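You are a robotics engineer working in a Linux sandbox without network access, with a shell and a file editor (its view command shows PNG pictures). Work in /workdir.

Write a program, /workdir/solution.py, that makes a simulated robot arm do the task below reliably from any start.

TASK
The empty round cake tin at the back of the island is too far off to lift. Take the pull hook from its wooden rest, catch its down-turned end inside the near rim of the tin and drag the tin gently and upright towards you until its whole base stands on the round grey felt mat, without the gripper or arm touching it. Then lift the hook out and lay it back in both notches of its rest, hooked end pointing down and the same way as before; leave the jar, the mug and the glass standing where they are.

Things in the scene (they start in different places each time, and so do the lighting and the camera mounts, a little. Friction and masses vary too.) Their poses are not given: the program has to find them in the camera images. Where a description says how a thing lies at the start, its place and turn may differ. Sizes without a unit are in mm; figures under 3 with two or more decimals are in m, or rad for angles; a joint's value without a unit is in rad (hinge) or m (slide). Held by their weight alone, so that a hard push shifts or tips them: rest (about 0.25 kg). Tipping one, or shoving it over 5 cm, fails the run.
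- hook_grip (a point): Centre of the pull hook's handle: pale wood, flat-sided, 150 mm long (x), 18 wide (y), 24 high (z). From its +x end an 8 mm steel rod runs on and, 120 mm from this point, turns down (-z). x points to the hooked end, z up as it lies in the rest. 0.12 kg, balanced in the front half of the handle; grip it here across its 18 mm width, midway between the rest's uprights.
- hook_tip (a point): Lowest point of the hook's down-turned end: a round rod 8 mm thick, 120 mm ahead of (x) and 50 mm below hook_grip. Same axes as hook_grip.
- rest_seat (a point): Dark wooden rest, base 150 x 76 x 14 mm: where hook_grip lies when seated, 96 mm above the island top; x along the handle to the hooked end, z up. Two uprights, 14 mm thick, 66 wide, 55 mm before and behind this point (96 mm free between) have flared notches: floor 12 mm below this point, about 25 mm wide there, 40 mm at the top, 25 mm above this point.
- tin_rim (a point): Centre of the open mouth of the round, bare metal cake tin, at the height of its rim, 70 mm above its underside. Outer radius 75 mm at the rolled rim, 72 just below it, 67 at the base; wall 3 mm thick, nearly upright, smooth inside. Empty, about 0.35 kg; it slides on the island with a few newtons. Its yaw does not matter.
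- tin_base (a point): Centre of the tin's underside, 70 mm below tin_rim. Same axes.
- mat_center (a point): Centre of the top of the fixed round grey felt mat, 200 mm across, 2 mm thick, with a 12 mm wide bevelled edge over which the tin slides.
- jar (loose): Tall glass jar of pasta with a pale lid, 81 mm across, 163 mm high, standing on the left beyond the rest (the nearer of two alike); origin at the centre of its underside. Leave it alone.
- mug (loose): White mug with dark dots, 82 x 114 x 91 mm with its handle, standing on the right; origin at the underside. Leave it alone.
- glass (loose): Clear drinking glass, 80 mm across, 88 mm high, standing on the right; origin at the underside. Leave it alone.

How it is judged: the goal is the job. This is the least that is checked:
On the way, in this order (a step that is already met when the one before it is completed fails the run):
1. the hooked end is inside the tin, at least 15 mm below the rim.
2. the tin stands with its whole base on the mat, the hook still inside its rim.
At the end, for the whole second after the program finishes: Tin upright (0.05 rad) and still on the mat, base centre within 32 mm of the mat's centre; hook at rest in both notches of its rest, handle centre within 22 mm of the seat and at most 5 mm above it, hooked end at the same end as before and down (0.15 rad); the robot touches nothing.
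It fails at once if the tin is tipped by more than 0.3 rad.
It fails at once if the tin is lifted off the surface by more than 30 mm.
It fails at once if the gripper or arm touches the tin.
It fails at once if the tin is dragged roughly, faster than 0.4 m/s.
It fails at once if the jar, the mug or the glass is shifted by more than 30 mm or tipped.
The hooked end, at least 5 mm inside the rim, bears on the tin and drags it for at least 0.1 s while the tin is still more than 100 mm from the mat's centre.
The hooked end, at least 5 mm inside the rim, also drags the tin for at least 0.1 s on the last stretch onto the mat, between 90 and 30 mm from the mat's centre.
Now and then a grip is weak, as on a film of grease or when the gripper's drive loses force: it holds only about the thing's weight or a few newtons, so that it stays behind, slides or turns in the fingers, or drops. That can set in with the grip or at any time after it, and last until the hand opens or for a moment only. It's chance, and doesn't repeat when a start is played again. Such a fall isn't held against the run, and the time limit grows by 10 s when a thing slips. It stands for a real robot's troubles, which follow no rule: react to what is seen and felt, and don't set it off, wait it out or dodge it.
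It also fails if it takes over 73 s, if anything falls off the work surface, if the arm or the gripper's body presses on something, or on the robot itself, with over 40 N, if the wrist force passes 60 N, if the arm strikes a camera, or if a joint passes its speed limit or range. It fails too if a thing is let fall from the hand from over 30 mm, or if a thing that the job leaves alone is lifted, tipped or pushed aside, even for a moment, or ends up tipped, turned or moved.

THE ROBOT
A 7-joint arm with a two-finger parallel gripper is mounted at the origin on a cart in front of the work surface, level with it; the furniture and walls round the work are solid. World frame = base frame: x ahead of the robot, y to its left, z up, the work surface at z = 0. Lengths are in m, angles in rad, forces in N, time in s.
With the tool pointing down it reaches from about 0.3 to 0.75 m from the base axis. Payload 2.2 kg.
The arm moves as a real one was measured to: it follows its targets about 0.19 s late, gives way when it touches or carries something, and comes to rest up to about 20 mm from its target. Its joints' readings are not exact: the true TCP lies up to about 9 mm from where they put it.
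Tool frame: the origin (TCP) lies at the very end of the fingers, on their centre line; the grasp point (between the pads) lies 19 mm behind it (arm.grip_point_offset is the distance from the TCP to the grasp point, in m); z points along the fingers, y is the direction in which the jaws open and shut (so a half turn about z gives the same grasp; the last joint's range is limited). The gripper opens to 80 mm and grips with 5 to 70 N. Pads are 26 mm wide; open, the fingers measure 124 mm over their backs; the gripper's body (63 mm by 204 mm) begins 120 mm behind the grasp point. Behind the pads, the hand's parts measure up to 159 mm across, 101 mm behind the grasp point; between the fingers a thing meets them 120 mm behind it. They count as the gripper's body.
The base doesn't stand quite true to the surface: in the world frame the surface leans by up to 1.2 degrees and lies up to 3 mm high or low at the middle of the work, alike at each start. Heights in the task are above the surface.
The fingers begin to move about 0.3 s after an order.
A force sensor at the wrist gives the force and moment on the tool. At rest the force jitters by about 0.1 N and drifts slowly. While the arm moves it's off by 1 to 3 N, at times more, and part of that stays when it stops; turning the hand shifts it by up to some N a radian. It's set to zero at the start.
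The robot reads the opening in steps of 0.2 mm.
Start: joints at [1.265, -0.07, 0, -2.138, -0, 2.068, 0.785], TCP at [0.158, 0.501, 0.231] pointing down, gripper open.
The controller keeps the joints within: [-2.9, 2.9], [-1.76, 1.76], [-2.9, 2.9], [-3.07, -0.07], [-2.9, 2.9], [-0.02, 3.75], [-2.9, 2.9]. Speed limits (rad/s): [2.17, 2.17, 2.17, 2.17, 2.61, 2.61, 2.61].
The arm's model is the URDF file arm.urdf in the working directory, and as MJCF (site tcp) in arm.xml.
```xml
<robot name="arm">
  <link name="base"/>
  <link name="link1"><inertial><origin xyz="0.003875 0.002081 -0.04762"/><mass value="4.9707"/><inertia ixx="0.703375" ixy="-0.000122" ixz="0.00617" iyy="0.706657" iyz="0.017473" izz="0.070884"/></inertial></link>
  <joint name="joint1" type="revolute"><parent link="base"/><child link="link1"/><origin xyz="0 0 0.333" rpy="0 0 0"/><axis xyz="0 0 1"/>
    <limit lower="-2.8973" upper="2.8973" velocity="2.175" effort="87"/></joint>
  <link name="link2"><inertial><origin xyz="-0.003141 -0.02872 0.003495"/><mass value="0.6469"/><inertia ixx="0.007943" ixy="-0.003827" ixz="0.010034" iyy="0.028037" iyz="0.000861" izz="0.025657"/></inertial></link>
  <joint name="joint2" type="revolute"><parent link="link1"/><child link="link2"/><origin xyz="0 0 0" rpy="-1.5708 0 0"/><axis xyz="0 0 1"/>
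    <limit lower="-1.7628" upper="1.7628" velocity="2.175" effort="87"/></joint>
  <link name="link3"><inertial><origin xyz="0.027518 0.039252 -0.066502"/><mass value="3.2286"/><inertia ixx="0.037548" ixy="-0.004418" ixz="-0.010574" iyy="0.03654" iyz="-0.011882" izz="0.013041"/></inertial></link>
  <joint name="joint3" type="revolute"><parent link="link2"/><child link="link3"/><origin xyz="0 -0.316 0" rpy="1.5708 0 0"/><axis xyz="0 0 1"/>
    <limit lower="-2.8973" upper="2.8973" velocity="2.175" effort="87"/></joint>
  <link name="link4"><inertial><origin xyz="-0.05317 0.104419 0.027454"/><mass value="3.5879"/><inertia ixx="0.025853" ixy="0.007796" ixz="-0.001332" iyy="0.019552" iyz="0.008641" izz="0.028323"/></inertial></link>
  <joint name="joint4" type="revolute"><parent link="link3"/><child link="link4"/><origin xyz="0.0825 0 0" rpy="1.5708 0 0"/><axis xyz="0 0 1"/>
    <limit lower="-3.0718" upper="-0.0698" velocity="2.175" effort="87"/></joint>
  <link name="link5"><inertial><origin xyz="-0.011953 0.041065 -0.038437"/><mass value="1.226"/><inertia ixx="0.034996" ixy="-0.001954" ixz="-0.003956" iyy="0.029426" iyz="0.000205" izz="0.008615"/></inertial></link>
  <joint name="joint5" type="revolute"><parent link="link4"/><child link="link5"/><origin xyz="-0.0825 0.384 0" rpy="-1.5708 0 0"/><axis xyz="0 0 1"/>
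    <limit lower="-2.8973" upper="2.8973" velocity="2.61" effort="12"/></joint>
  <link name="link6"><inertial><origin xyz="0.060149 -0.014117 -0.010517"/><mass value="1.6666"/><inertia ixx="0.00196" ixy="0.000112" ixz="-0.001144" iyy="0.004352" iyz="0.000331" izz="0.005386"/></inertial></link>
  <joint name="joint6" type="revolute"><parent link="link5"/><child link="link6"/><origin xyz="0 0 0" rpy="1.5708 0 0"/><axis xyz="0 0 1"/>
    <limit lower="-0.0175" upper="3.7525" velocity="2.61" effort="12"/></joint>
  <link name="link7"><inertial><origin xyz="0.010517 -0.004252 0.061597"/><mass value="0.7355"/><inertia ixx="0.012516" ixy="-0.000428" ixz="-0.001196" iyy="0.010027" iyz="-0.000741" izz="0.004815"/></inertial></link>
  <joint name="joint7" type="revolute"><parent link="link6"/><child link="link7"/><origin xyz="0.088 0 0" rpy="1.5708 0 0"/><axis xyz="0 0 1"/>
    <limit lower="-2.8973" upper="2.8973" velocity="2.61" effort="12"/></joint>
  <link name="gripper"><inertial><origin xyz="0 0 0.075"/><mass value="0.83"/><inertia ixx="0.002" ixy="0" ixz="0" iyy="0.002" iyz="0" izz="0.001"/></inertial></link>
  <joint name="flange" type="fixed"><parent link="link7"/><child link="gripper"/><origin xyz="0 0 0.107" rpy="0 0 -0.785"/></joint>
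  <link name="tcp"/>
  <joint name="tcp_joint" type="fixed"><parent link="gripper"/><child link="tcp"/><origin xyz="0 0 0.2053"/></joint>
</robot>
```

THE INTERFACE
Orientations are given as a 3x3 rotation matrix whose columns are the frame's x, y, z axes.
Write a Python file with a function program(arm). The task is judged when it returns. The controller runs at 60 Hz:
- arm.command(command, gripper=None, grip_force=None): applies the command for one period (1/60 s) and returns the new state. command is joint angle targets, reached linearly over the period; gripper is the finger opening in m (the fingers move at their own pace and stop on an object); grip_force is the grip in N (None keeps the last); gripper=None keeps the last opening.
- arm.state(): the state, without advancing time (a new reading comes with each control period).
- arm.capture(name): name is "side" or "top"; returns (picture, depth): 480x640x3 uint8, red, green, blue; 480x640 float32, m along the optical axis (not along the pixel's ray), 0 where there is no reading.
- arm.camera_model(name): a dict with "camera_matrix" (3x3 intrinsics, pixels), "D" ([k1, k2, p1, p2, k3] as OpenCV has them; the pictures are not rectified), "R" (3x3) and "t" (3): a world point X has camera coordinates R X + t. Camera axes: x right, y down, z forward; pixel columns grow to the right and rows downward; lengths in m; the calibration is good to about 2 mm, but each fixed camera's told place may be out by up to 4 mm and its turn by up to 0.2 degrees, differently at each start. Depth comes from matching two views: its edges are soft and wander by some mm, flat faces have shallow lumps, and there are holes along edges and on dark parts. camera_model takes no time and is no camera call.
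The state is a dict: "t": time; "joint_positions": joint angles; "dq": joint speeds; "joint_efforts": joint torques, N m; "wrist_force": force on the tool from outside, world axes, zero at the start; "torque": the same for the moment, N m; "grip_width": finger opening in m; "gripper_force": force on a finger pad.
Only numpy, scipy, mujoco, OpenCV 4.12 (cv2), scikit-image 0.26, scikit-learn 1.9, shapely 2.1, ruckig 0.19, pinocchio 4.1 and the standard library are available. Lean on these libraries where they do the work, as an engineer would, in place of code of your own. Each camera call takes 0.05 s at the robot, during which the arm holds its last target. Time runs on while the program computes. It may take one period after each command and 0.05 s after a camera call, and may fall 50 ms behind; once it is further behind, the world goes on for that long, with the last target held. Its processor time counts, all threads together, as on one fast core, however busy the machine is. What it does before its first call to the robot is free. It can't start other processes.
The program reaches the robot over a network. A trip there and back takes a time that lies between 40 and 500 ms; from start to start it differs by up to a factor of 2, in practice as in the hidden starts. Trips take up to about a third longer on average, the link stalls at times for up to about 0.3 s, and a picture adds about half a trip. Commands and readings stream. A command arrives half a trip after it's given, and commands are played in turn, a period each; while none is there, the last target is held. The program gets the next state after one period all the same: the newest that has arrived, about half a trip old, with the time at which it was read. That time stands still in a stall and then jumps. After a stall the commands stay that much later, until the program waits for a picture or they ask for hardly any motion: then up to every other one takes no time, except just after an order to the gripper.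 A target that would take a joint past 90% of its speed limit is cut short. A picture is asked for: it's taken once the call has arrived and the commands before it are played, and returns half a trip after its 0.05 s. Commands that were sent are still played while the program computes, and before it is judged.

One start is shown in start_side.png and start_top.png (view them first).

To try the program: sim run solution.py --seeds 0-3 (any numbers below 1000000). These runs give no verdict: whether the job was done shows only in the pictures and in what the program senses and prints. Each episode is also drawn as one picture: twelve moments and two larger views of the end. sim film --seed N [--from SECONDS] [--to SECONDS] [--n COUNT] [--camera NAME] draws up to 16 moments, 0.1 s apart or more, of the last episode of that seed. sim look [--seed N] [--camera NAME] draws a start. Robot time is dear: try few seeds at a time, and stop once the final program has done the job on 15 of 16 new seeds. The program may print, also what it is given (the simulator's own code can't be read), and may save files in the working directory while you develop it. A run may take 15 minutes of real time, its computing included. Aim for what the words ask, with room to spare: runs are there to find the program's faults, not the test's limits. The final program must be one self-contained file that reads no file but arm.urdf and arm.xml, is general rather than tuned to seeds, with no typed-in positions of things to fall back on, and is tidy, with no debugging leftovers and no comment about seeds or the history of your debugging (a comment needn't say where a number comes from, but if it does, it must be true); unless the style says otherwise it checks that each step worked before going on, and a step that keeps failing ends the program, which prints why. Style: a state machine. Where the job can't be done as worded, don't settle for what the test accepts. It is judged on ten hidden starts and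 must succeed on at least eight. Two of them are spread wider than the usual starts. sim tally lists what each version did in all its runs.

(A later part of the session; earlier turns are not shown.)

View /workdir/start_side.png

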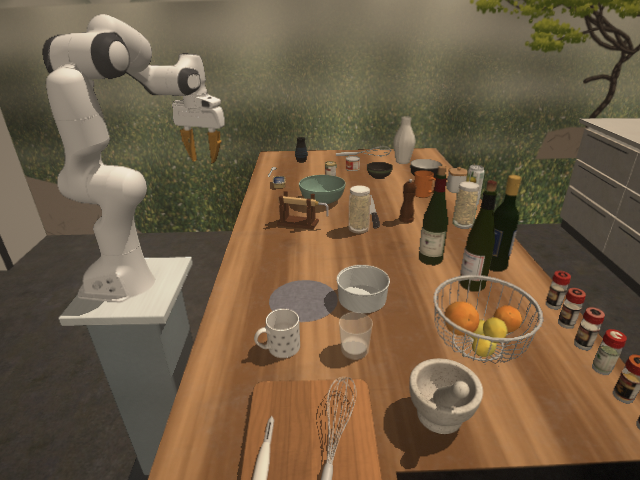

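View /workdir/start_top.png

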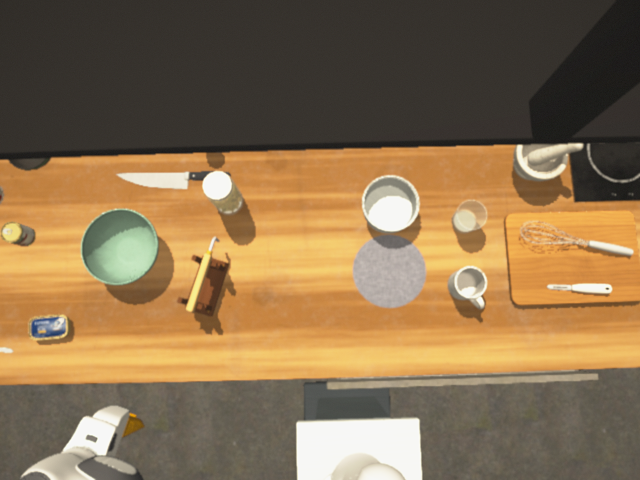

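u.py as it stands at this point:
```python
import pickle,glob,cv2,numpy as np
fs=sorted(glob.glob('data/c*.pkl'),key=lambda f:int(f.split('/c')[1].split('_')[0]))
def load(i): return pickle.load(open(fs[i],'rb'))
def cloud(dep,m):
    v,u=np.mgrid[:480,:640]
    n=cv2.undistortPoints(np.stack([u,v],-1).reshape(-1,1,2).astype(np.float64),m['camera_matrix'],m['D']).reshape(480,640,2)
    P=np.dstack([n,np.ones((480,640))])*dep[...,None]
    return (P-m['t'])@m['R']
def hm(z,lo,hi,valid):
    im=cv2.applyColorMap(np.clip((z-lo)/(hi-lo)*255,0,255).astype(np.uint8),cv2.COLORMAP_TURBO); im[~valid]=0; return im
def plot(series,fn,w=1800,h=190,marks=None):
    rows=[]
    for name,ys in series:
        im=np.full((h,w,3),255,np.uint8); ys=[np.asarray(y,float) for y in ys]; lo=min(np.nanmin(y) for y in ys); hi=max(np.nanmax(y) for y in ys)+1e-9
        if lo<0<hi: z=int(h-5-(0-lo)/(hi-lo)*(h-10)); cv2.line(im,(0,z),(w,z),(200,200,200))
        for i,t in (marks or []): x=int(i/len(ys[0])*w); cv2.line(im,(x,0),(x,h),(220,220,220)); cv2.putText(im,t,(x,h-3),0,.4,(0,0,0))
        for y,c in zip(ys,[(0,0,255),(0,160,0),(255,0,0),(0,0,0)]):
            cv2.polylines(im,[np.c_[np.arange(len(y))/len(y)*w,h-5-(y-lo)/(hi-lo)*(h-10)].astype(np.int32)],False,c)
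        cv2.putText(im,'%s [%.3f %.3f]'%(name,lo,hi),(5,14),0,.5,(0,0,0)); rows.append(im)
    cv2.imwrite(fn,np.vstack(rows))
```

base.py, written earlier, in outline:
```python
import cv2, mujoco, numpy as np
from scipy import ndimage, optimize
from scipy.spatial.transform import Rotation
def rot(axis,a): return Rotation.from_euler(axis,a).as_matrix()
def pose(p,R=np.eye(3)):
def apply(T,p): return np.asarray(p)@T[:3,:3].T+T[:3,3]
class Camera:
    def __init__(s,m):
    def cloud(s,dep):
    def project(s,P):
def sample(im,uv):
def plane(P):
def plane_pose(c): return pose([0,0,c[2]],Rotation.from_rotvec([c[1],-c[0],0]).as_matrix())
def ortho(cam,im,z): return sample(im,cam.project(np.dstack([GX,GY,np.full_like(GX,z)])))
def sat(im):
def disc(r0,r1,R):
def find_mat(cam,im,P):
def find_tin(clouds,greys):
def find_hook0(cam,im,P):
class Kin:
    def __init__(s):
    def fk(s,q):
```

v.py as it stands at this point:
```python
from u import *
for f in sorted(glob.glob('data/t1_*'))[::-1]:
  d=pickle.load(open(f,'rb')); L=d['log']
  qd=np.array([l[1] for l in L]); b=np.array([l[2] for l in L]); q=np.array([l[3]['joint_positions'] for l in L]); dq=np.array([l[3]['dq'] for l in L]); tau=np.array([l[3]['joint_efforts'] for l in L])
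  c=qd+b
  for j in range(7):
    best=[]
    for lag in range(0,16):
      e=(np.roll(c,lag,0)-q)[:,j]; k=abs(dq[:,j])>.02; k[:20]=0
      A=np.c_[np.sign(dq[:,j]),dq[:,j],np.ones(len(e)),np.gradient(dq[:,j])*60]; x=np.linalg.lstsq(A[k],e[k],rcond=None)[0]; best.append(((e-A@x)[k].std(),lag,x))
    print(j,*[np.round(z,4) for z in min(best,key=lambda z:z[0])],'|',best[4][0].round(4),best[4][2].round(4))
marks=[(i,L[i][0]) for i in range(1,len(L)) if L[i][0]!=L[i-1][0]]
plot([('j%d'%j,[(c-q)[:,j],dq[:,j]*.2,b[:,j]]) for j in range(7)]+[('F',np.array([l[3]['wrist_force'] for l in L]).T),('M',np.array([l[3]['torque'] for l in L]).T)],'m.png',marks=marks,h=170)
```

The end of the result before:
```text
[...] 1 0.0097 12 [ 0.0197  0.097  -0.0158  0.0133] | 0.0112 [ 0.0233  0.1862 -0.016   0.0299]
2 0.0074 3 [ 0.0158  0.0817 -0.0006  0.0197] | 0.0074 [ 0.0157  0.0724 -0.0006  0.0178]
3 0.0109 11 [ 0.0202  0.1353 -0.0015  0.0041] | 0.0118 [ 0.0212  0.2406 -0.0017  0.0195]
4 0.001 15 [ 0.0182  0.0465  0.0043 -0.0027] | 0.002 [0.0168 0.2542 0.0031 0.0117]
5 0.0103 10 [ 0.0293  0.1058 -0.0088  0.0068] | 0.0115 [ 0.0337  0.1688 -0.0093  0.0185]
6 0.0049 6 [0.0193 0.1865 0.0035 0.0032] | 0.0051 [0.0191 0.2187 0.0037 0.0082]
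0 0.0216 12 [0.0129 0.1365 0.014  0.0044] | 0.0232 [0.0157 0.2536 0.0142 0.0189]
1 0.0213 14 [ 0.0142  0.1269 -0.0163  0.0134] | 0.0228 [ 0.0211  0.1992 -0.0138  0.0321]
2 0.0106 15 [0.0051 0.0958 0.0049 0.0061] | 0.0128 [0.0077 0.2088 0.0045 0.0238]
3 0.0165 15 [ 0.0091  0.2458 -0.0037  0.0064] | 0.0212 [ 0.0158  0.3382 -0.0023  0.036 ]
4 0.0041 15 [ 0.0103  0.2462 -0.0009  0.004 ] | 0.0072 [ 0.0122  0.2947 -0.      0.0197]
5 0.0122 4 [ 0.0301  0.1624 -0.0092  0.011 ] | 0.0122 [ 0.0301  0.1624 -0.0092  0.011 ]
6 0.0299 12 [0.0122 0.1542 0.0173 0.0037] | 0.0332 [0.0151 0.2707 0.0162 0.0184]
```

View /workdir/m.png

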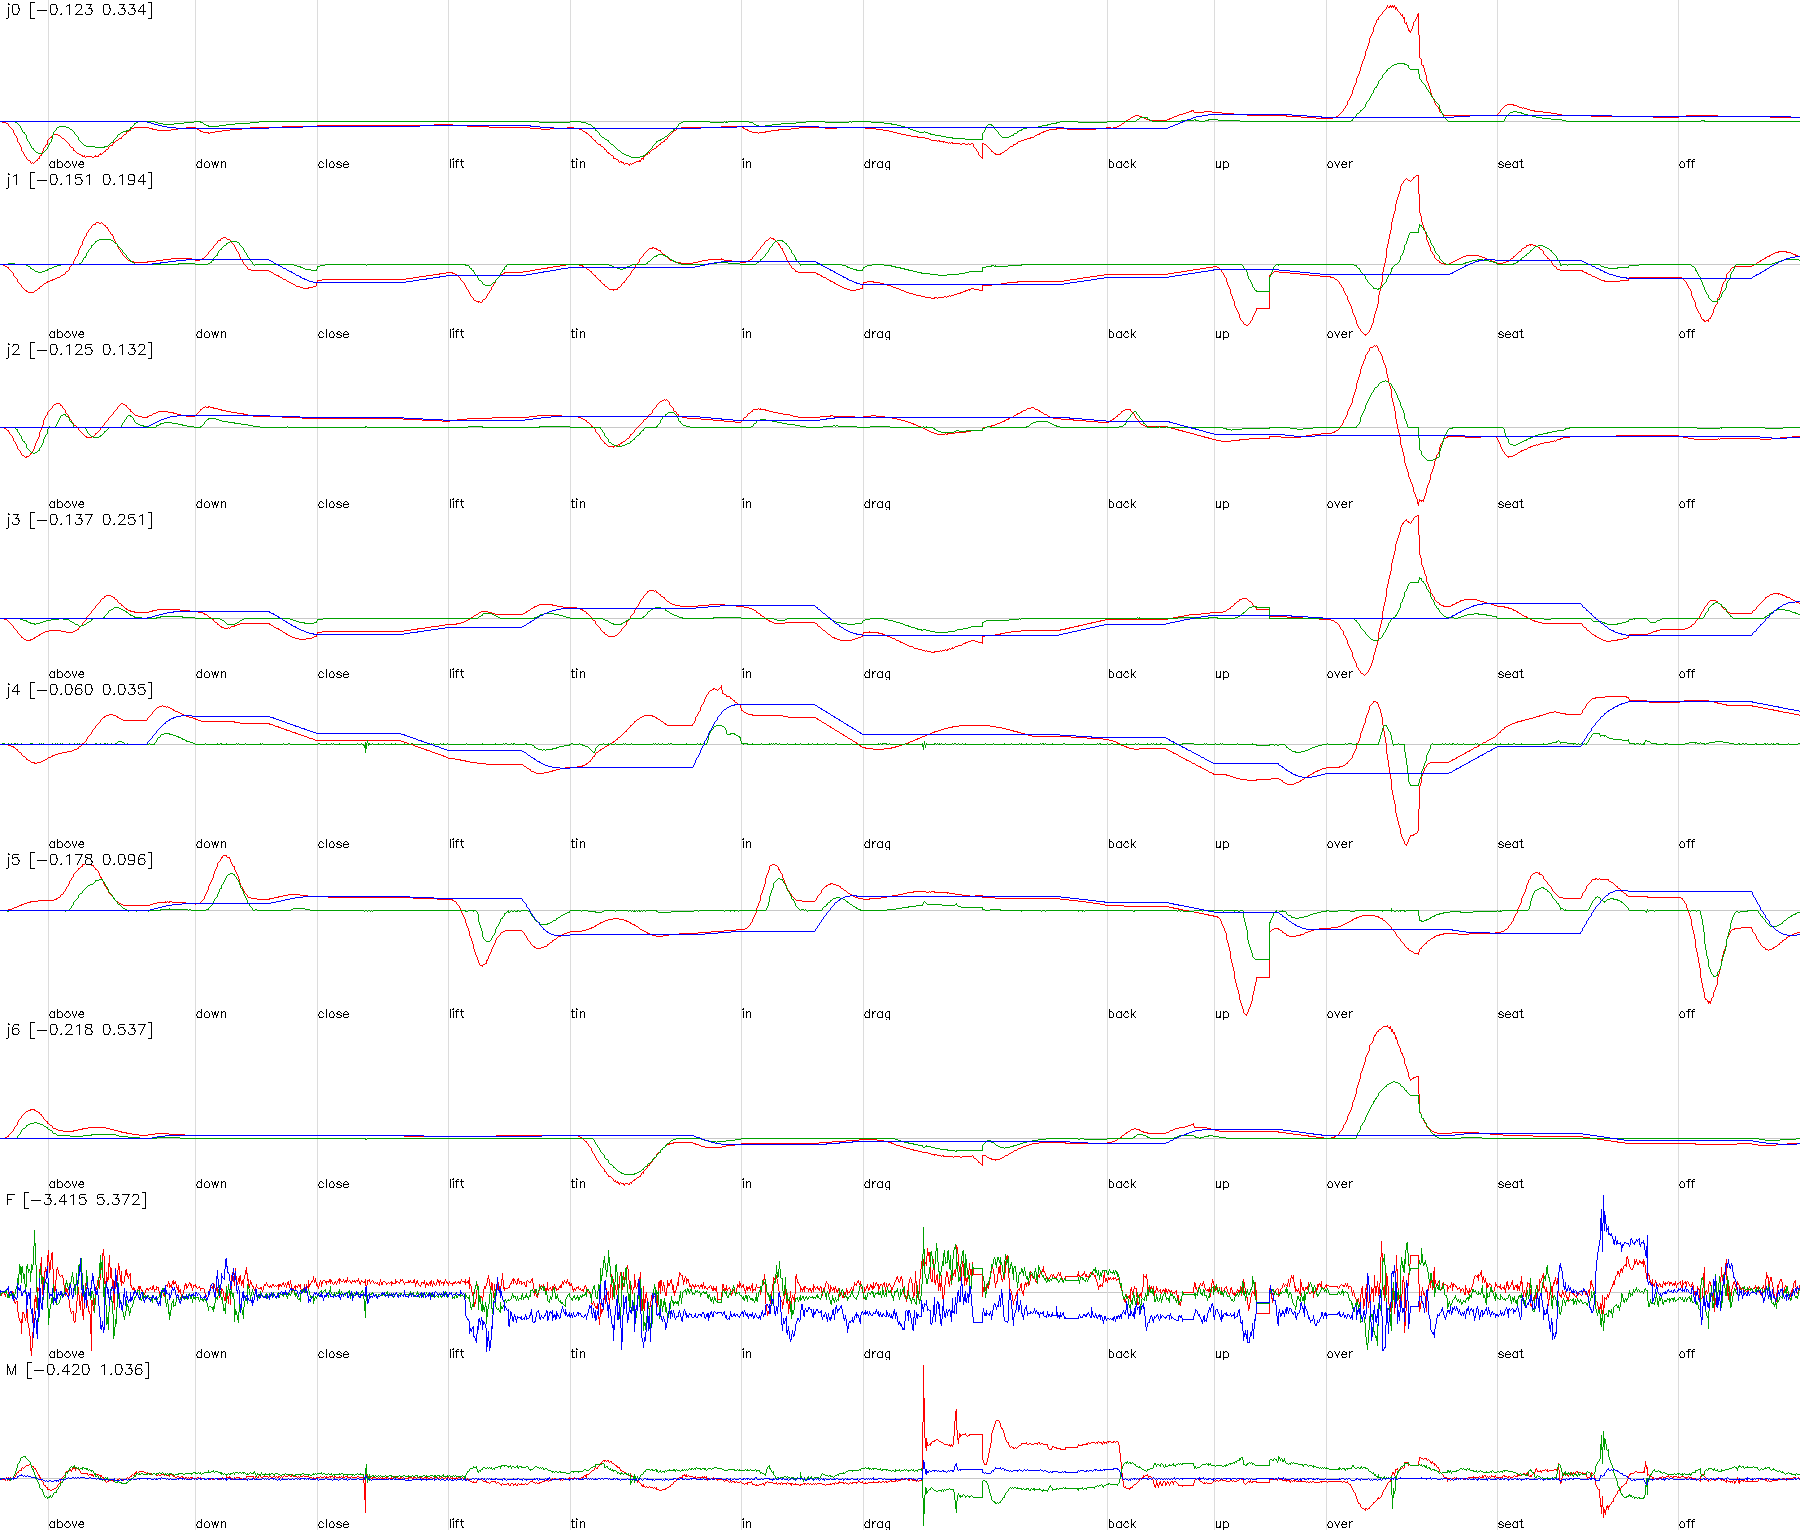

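```bash
cd /workdir; cat > v.py <<'E'
from u import *
from base import *
K=Kin(); R=[]
for f in sorted(glob.glob('data/t1_*'))[::-1]:
  d=pickle.load(open(f,'rb')); L=d['log']
  qd=np.array([l[1] for l in L]); b=np.array([l[2] for l in L]); q=np.array([l[3]['joint_positions'] for l in L]); dq=np.array([l[3]['dq'] for l in L]); tau=np.array([l[3]['joint_efforts'] for l in L]); t=np.array([l[3]['t'] for l in L])
  c=qd+b; G_=[];Js=[]
  for x in q:
    K.d.qpos[:]=x; mujoco.mj_forward(K.m,K.d); G_.append(K.d.qfrc_bias.copy())
    J=np.zeros((6,7)); p=K.d.xpos[-1]; mujoco.mj_jac(K.m,K.d,J[:3],J[3:],p,K.m.nbody-1); Js.append(J)
  r=tau-np.array(G_); Js=np.array(Js); R.append((c,q,dq,r,Js))
  if len(R)==1:
    marks=[(i,L[i][0]) for i in range(1,len(L)) if L[i][0]!=L[i-1][0]]
    e=np.roll(c,4,0)-q
    Kq=np.array([40,30,50,25,35,25,10]);Kd=np.array([4,6,5,5,3,2,1])
    JT=lambda k,v: np.einsum('nij,i,nik,nk->nj',Js,np.array(k),Js,v)
    pred=Kq*e+JT([400,400,400,15,15,15],e)-Kd*dq-JT([37,37,37,2,2,2],dq)
    plot([('j%d'%j,[r[:,j],np.clip(pred[:,j],-4,4),np.clip(dq[:,j]*20,-1,1)]) for j in range(7)]+[('dt',[np.diff(t).clip(0,.1)])],'m.png',marks=marks,h=190)
E
python v.py
```

View /workdir/m.png

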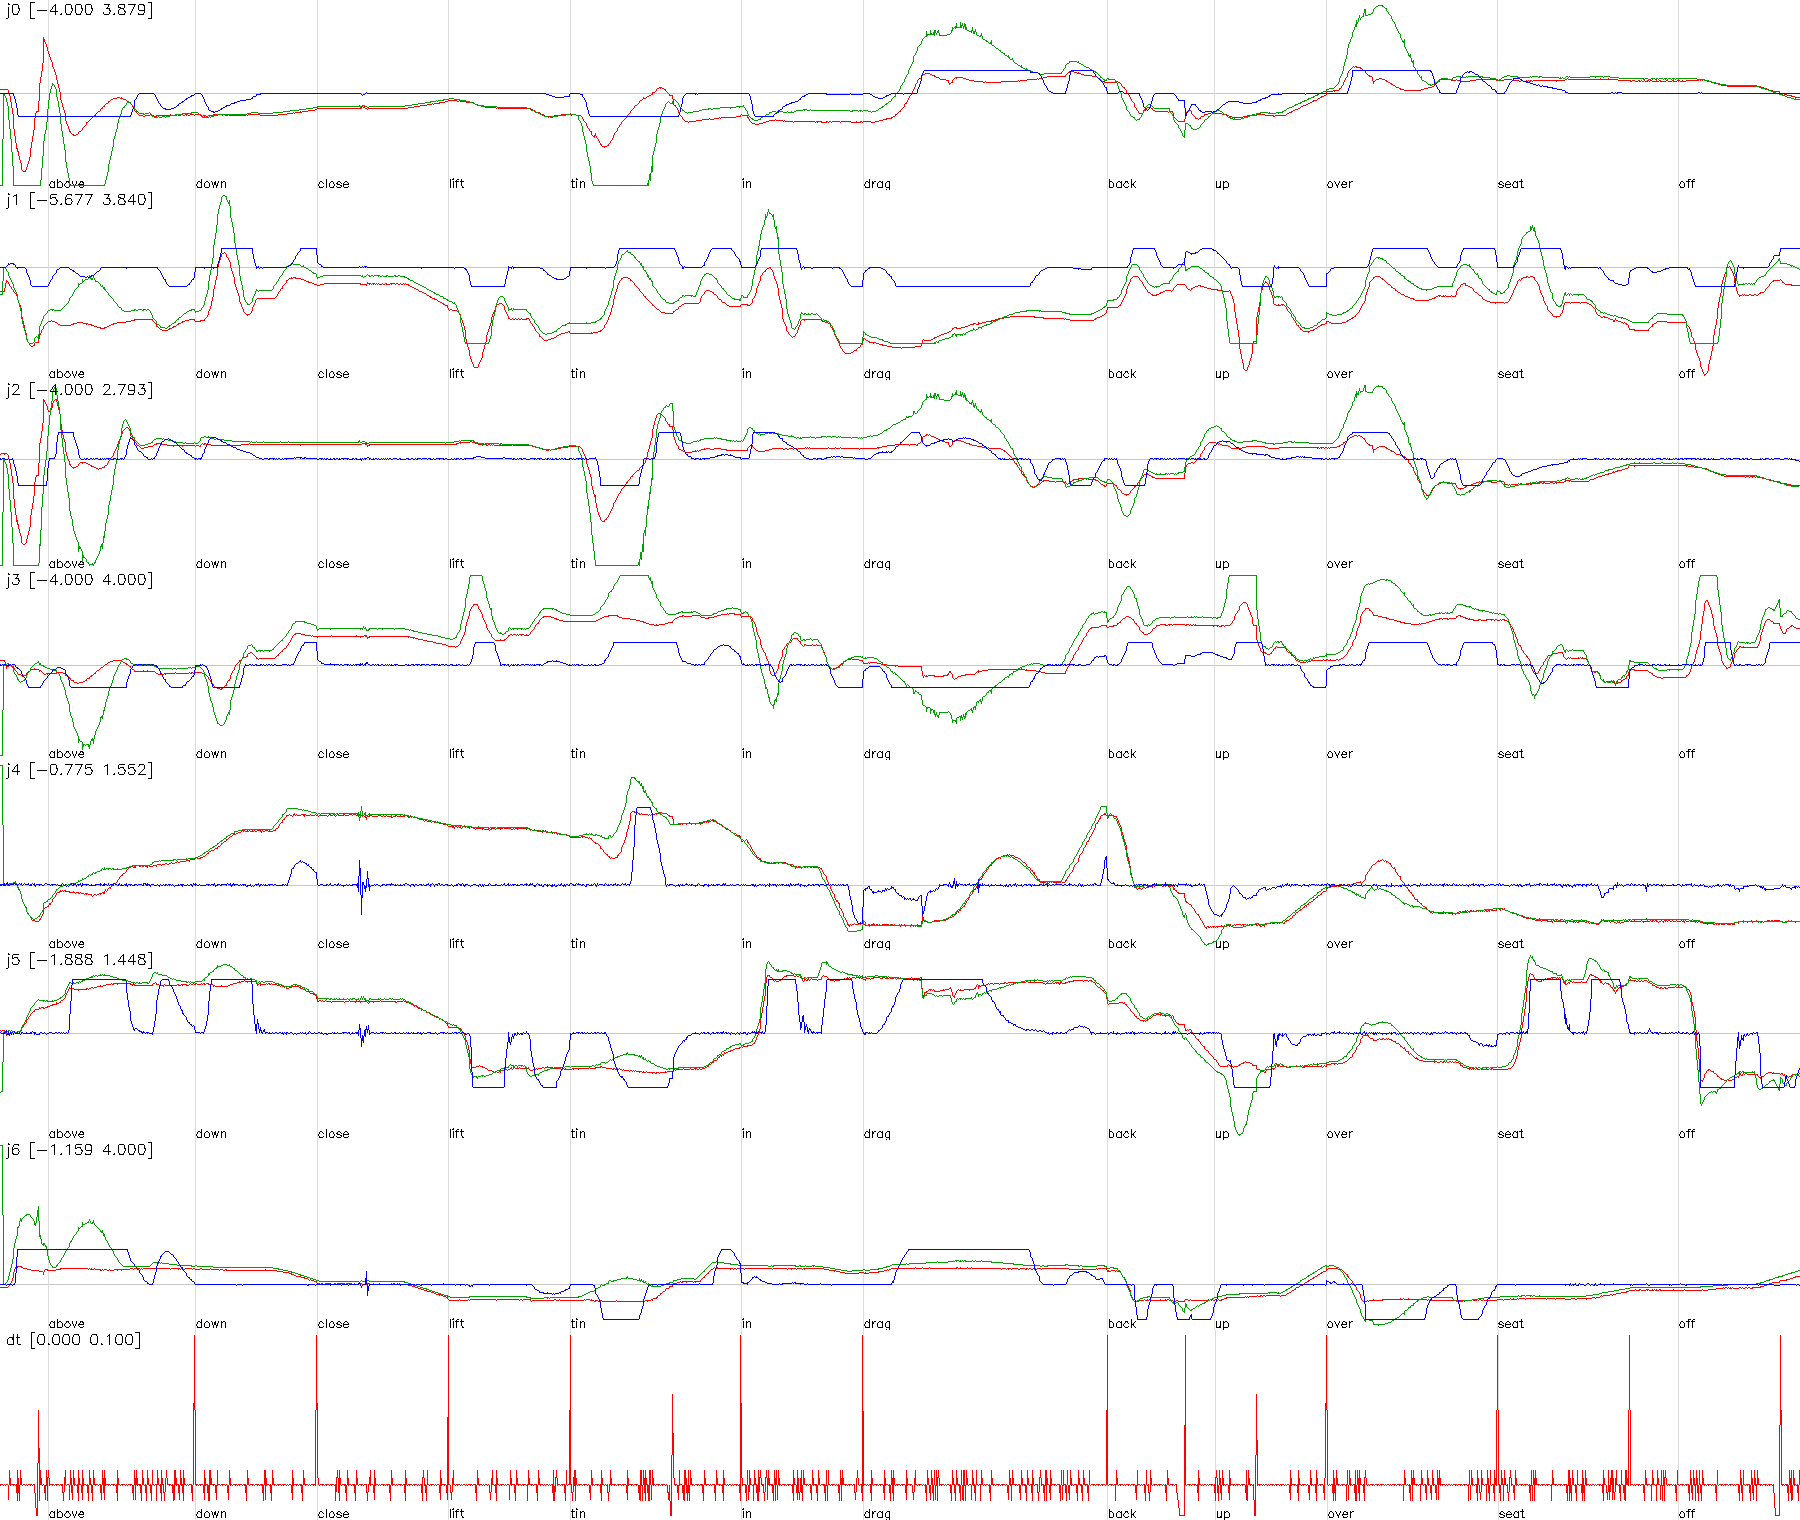

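```bash
cd /workdir; cat >> v.py <<'E'
from scipy.ndimage import maximum_filter1d
for off in (0,.1,.2053):
  A=[];y=[]
  for c,q,dq,r,Js in R:
    e=np.roll(c,5,0)-q; k=np.where(maximum_filter1d(np.abs(dq).max(1)+np.abs(np.gradient(c,axis=0)).max(1)*60,15)<.04)[0]; k=k[k>10]
    for i in k:
      J=Js[i].copy(); z=K.fk(q[i])[:3,2]*off; J[:3]+=np.cross(J[3:].T,z).T
      A.append(np.c_[np.diag(e[i]),J[:3].T@J[:3]@e[i],J[3:].T@J[3:]@e[i],np.eye(7)]); y.append(r[i])
  A=np.vstack(A);y=np.concatenate(y); x=np.linalg.lstsq(A,y,rcond=None)[0]; print(off,x.round(2),(A@x-y).std())
for c,q,dq,r,Js in R:
  ddq=np.abs(np.gradient(dq,axis=0)*60).max(1)
  for j in range(7):
    o=[]
    for s in (1,-1):
      k=(s*dq[:,j]>.008)&(maximum_filter1d(ddq,5)<.6); o.append(np.percentile(r[k,j],[20,50,80]).round(2) if k.any() else None)
    print(j,*o)
E
python v.py
```

```text
0 [ 4.2320e+01  2.9270e+01  4.7230e+01  2.5020e+01  3.5070e+01  2.5350e+01
  1.0520e+01  3.8926e+02  1.3370e+01 -1.6000e-01 -4.6000e-01 -1.3000e-01
 -2.8000e-01  0.0000e+00 -2.0000e-02 -7.0000e-02] 0.07530936219510981
0.1 [ 4.7970e+01  4.3400e+01  4.2110e+01  2.6900e+01  3.6410e+01  2.8260e+01
  1.3480e+01  2.7933e+02  7.9300e+00 -2.2000e-01 -6.0000e-01 -2.0000e-01
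 -1.6000e-01  2.0000e-02  3.0000e-02 -3.0000e-02] 0.11411580571149954
0.2053 [ 5.1900e+01  5.1240e+01  3.9000e+01  3.2250e+01  3.6910e+01  2.7180e+01
  1.6040e+01  1.6573e+02  3.2200e+00 -2.3000e-01 -8.0000e-01 -2.0000e-01
  7.0000e-02  4.0000e-02  8.0000e-02 -1.0000e-02] 0.15250628664613203
0 [0.49 0.57 0.69] [-1.17 -0.94 -0.73]
1 [-1.65 -1.17 -0.86] [-3.85 -3.16 -2.77]
2 [0.41 0.52 0.63] [-1.06 -0.92 -0.81]
3 [1.73 1.86 2.09] [-0.44 -0.2   0.02]
4 [0.9  0.91 0.91] [-0.54 -0.53 -0.51]
5 [0.84 0.91 1.01] [-0.74 -0.67 -0.64]
6 [0.44 0.46 0.46] [-0.46 -0.45 -0.43]
0 [0.23 0.42 0.55] [-1.79 -1.45 -1.04]
1 [-1.6  -1.19 -0.8 ] [-3.92 -3.58 -3.04]
2 [-0.08  0.36  0.49] [-1.76 -1.09 -0.89]
3 [1.54 1.97 2.09] [-0.47 -0.29 -0.08]
4 [0.8  0.93 1.  ] [-0.68 -0.56 -0.5 ]
5 [0.81 0.87 0.92] [-0.78 -0.71 -0.69]
6 [0.45 0.46 0.46] [-0.46 -0.39 -0.37]
```

```bash
cd /workdir; cat > v.py <<'E'
from u import *
from base import *
rows=[]
for j,f in enumerate(sorted(glob.glob('data/t1_*'))):
  d=pickle.load(open(f,'rb')); Kk,D,T=d['C']['side']; c=Camera(dict(camera_matrix=Kk,D=D,R=T[:3,:3],t=T[:3,3]))
  a=[];b=[]
  for p in [d['pics'][i] for i in (1,4,5,6,7,8)]:
    H=p[3]@pose([0,0,-.019],DOWN); u,v=c.project(H[:3,3]).astype(int); sl=np.s_[v-40:v+35,u-40:u+60]
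    im,dep=p[2]; z=apply(c.T,H[:3,3])[2]
    uv=(c.project(apply(H,[[-.075,0,0],[0,0,0],[.075,0,0],[.12,0,0],[.12,0,-.05]]))-[u-40,v-40]+.5)*3
    x=cv2.resize(im[sl][...,::-1],None,fx=3,fy=3,interpolation=cv2.INTER_CUBIC); y=cv2.resize(hm(dep[sl],z-.1,z+.2,dep[sl]>0),None,fx=3,fy=3,interpolation=0)
    for w in (x,y):
      for q in uv: cv2.circle(w,tuple(q.astype(int)),2,(255,0,255),-1)
    a.append(x);b.append(y)
  rows+=[np.hstack(a),np.hstack(b)]
  Kk,D,T=d['C']['top']; c=Camera(dict(camera_matrix=Kk,D=D,R=T[:3,:3],t=T[:3,3]));a=[]
  for p in [d['pics'][i] for i in (1,4,5,6,7,8)]:
    H=p[3]@pose([0,0,-.019],DOWN); u,v=c.project(H[:3,3]).astype(int); sl=np.s_[v-70:v+30,u-50:u+50]
    uv=(c.project(apply(H,[[-.075,0,0],[0,0,0],[.075,0,0],[.12,0,0],[.12,0,-.05]]))-[u-50,v-70]+.5)*3
    x=cv2.resize(p[1][0][sl][...,::-1],None,fx=3,fy=3,interpolation=cv2.INTER_CUBIC)
    for q in uv: cv2.circle(x,tuple(q.astype(int)),2,(255,0,255),-1)
    a.append(x)
  rows.append(np.hstack(a))
cv2.imwrite('m.png',np.vstack(rows))
E
python v.py
```

View /workdir/m.png

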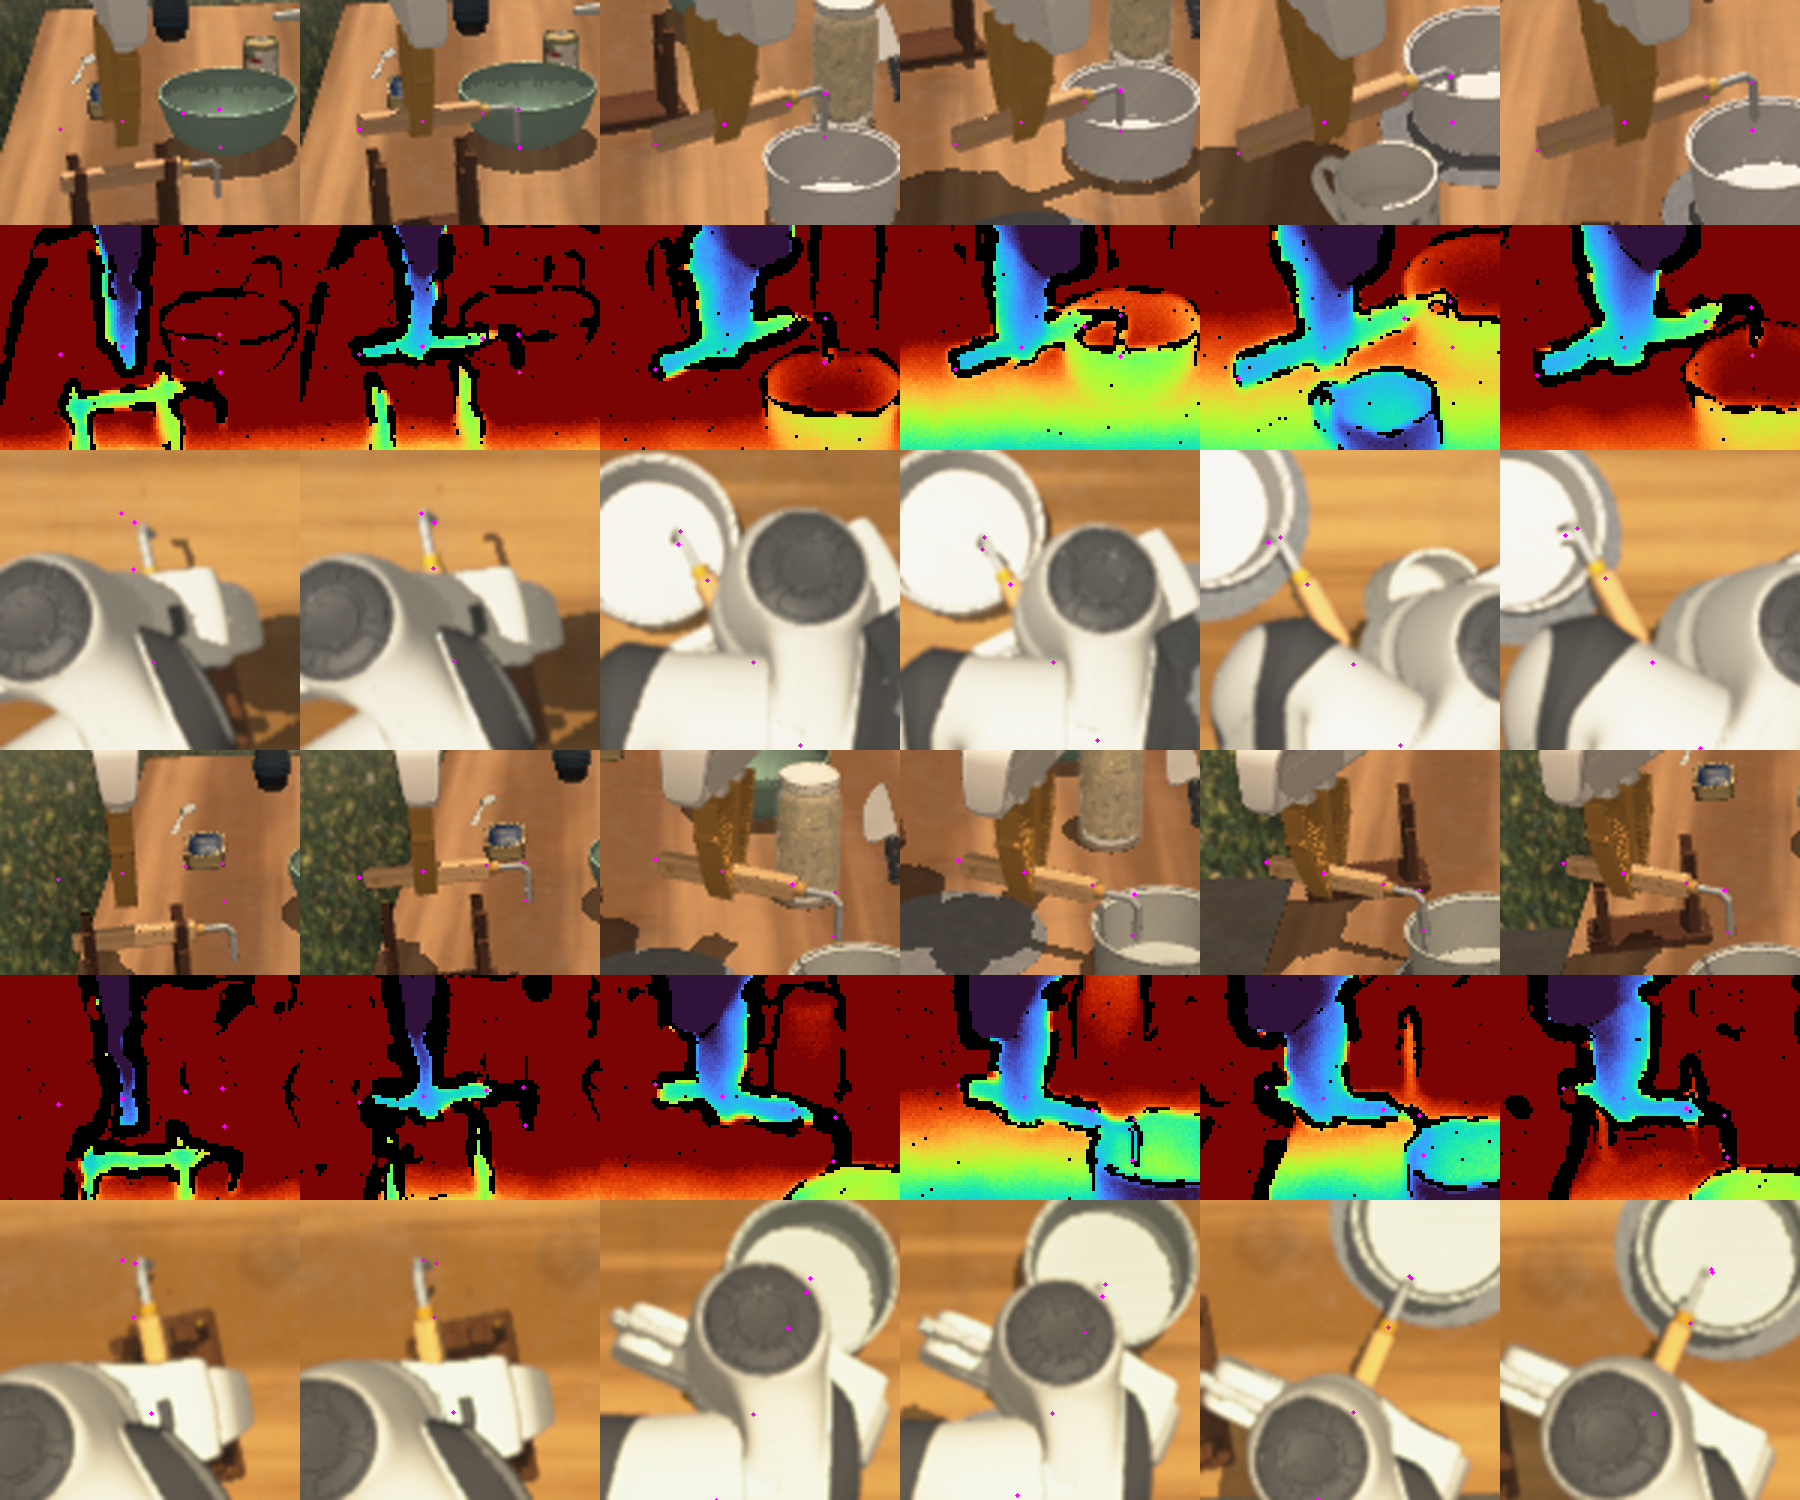

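```bash
cd /workdir; cat > v.py <<'E'
from u import *
from base import *
K=Kin()
d=pickle.load(open('data/t1_1198.pkl','rb')); L=d['log']
c=np.array([l[1]+l[2] for l in L]); q=np.array([l[3]['joint_positions'] for l in L]); dq=np.array([l[3]['dq'] for l in L]); tau=np.array([l[3]['joint_efforts'] for l in L])
G_=[];Js=[];Z=[]
for x in q:
    K.d.qpos[:]=x; mujoco.mj_forward(K.m,K.d); G_.append(K.d.qfrc_bias.copy())
    J=np.zeros((6,7)); mujoco.mj_jac(K.m,K.d,J[:3],J[3:],K.d.xpos[-1],K.m.nbody-1); Js.append(J); Z.append(K.fk(x))
r=tau-np.array(G_); Z=np.array(Z)
for lag in range(3,11):
  e=np.roll(c,lag,0)-q;A=[];y=[]
  for i in range(12,1050):
    J=Js[i]; a=J[:3].T@J[:3]; b=J[3:].T@J[3:]
    y.append((np.diag([40,30,50,25,35,25,10])+400*a+15*b)@e[i]-r[i]); A.append(np.c_[np.diag(dq[i]),a@dq[i],b@dq[i],np.eye(7)])
  A=np.vstack(A);y=np.concatenate(y); x=np.linalg.lstsq(A,y,rcond=None)[0]; print(lag,x.round(1)[:9],(A@x-y).std())
M=np.array([l[3]['torque'] for l in L]);F=np.array([l[3]['wrist_force'] for l in L])
marks=[(i,L[i][0]) for i in range(1,len(L)) if L[i][0]!=L[i-1][0]]
acc=ndimage.gaussian_filter1d(Z[:,:3,3],3,axis=0,order=2)*3600
plot([('Mx, tilt, acc',[M[:,0].clip(-.3,.3),-.61*Z[:,1,2],(-acc[:,1]*.08).clip(-.2,.2)]),('My',[M[:,1].clip(-.3,.3),.61*Z[:,0,2],(acc[:,0]*.08).clip(-.2,.2)]),('Mz',[M[:,2]]),('F',ndimage.uniform_filter1d(F,10,axis=0).T),('w',[[l[3]['grip_width'] for l in L]])],'m.png',marks=marks,h=260)
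E
python v.py
```

View /workdir/m.png

```text
3 [ 9.6  7.6 14.3  9.3  2.2  3.8  1.4 63.2  3.8] 0.5939964394540904
4 [ 8.7  7.4 12.5  8.8  2.   3.5  1.3 58.8  3.6] 0.48079418166481935
5 [ 7.9  7.1 10.6  8.2  1.8  3.2  1.1 54.1  3.4] 0.37822284487702984
6 [ 7.1  6.9  8.9  7.6  1.5  2.8  1.  49.3  3.1] 0.2893638566304222
7 [ 6.3  6.6  7.2  7.   1.2  2.5  0.8 44.2  2.9] 0.22010891566530844
8 [ 5.5  6.3  5.5  6.5  0.9  2.1  0.7 39.   2.7] 0.1804798505608963
9 [ 4.7  5.9  4.   5.9  0.5  1.8  0.5 33.6  2.4] 0.1779217417256383
10 [ 4.   5.6  2.5  5.4  0.1  1.4  0.3 27.9  2.2] 0.20372389699580956
```

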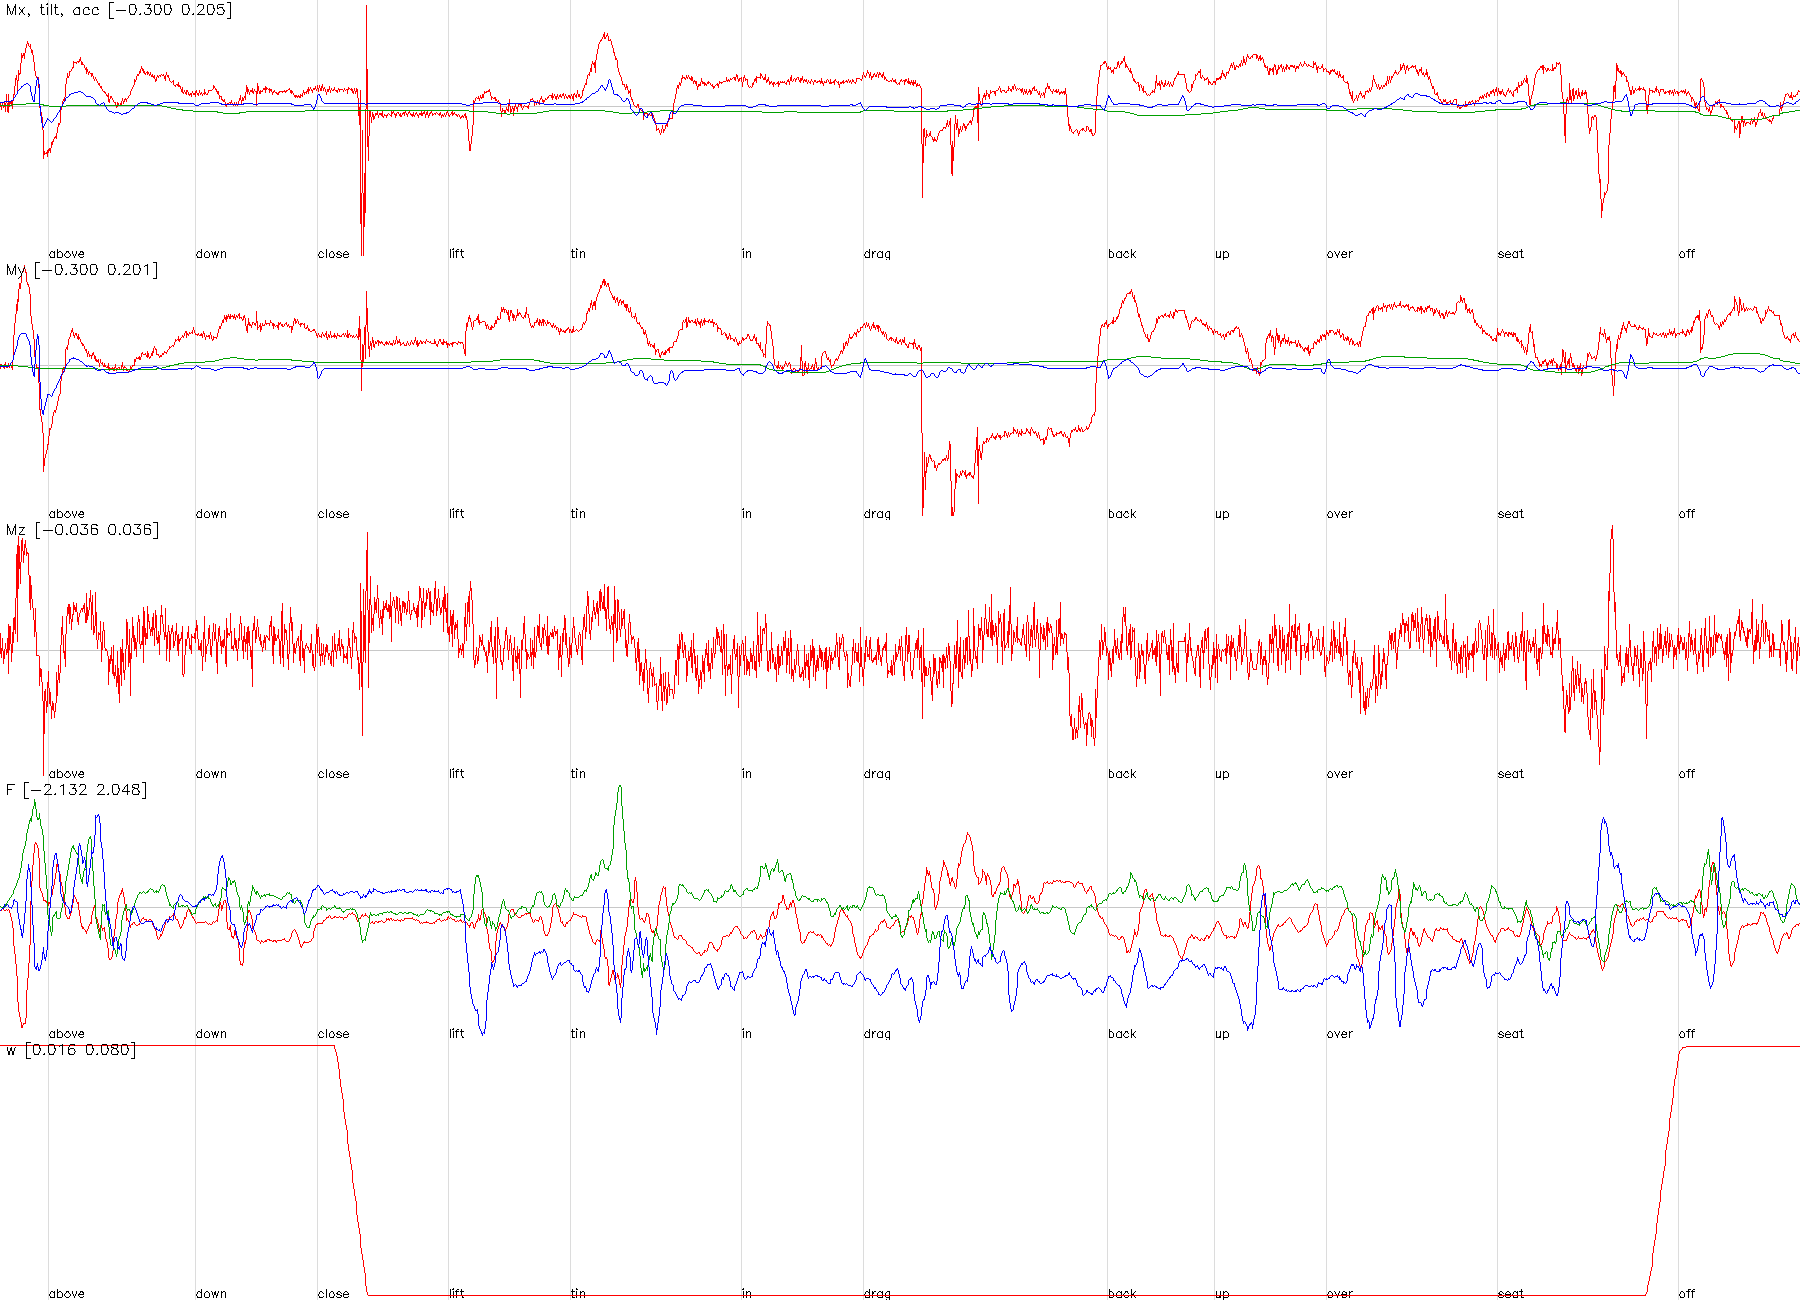

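```bash
cd /workdir; cat > v.py <<'E'
from u import *
from base import *
K=Kin();S=[]
for f in ('1197','1198'):
  d=pickle.load(open('data/t1_%s.pkl'%f,'rb')); L=d['log']
  q=np.array([l[3]['joint_positions'] for l in L]);dq=np.array([l[3]['dq'] for l in L]); Z=np.array([K.fk(x) for x in q]); tag=np.array([l[0] for l in L])
  M=np.array([l[3]['torque'] for l in L]);F=np.array([l[3]['wrist_force'] for l in L])
  V=[]
  for x,v in zip(q,dq):
    K.fk(x); mujoco.mj_comPos(K.m,K.d); J=np.zeros((6,7)); mujoco.mj_jac(K.m,K.d,J[:3],J[3:],K.d.xipos[-1],K.m.nbody-1); V.append(J@v)
  acc=ndimage.gaussian_filter1d(np.array(V),2,axis=0,order=1)*60
  held=(np.array([l[3]['grip_width'] for l in L])<.02)*1.
  k=np.isin(tag,['','above','down','tin','in','up','over','off'])
  marks=[(i,L[i][0]) for i in range(1,len(L)) if L[i][0]!=L[i-1][0]]
  A=np.c_[Z[:,0,2],Z[:,1,2],acc[:,:2],held*Z[:,0,0],held*Z[:,1,0],np.ones(len(q)),q[:,0]-q[0,0],np.arctan2(Z[:,1,0],Z[:,0,0])-1.265]
  for j in range(2):
    x=np.linalg.lstsq(A[k],M[k,j],rcond=None)[0]; print(x.round(3),(A@x-M[:,j])[k].std()); S.append(('M',[(M[:,j]-A@x).clip(-.1,.1)]))
plot(S,'m.png',marks=marks)
E
python v.py
```

```text
[ 0.297 -1.968 -0.002 -0.21   0.013 -0.073 -0.003  0.012 -0.049] 0.016089293714040137
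[ 2.189e+00 -3.000e-01  2.190e-01  7.000e-03  5.000e-03  1.500e-02
  1.000e-02 -3.700e-02 -1.000e-03] 0.01258968164294153
[-8.300e-02 -1.764e+00 -2.000e-03 -2.350e-01 -1.000e-03 -2.300e-02
 -1.200e-02  6.300e-02 -9.400e-02] 0.006983126544079352
[ 2.183e+00 -4.360e-01  1.970e-01 -1.300e-02  2.000e-03  7.200e-02
  8.000e-03 -4.100e-02 -1.700e-02] 0.008256845640043904
```

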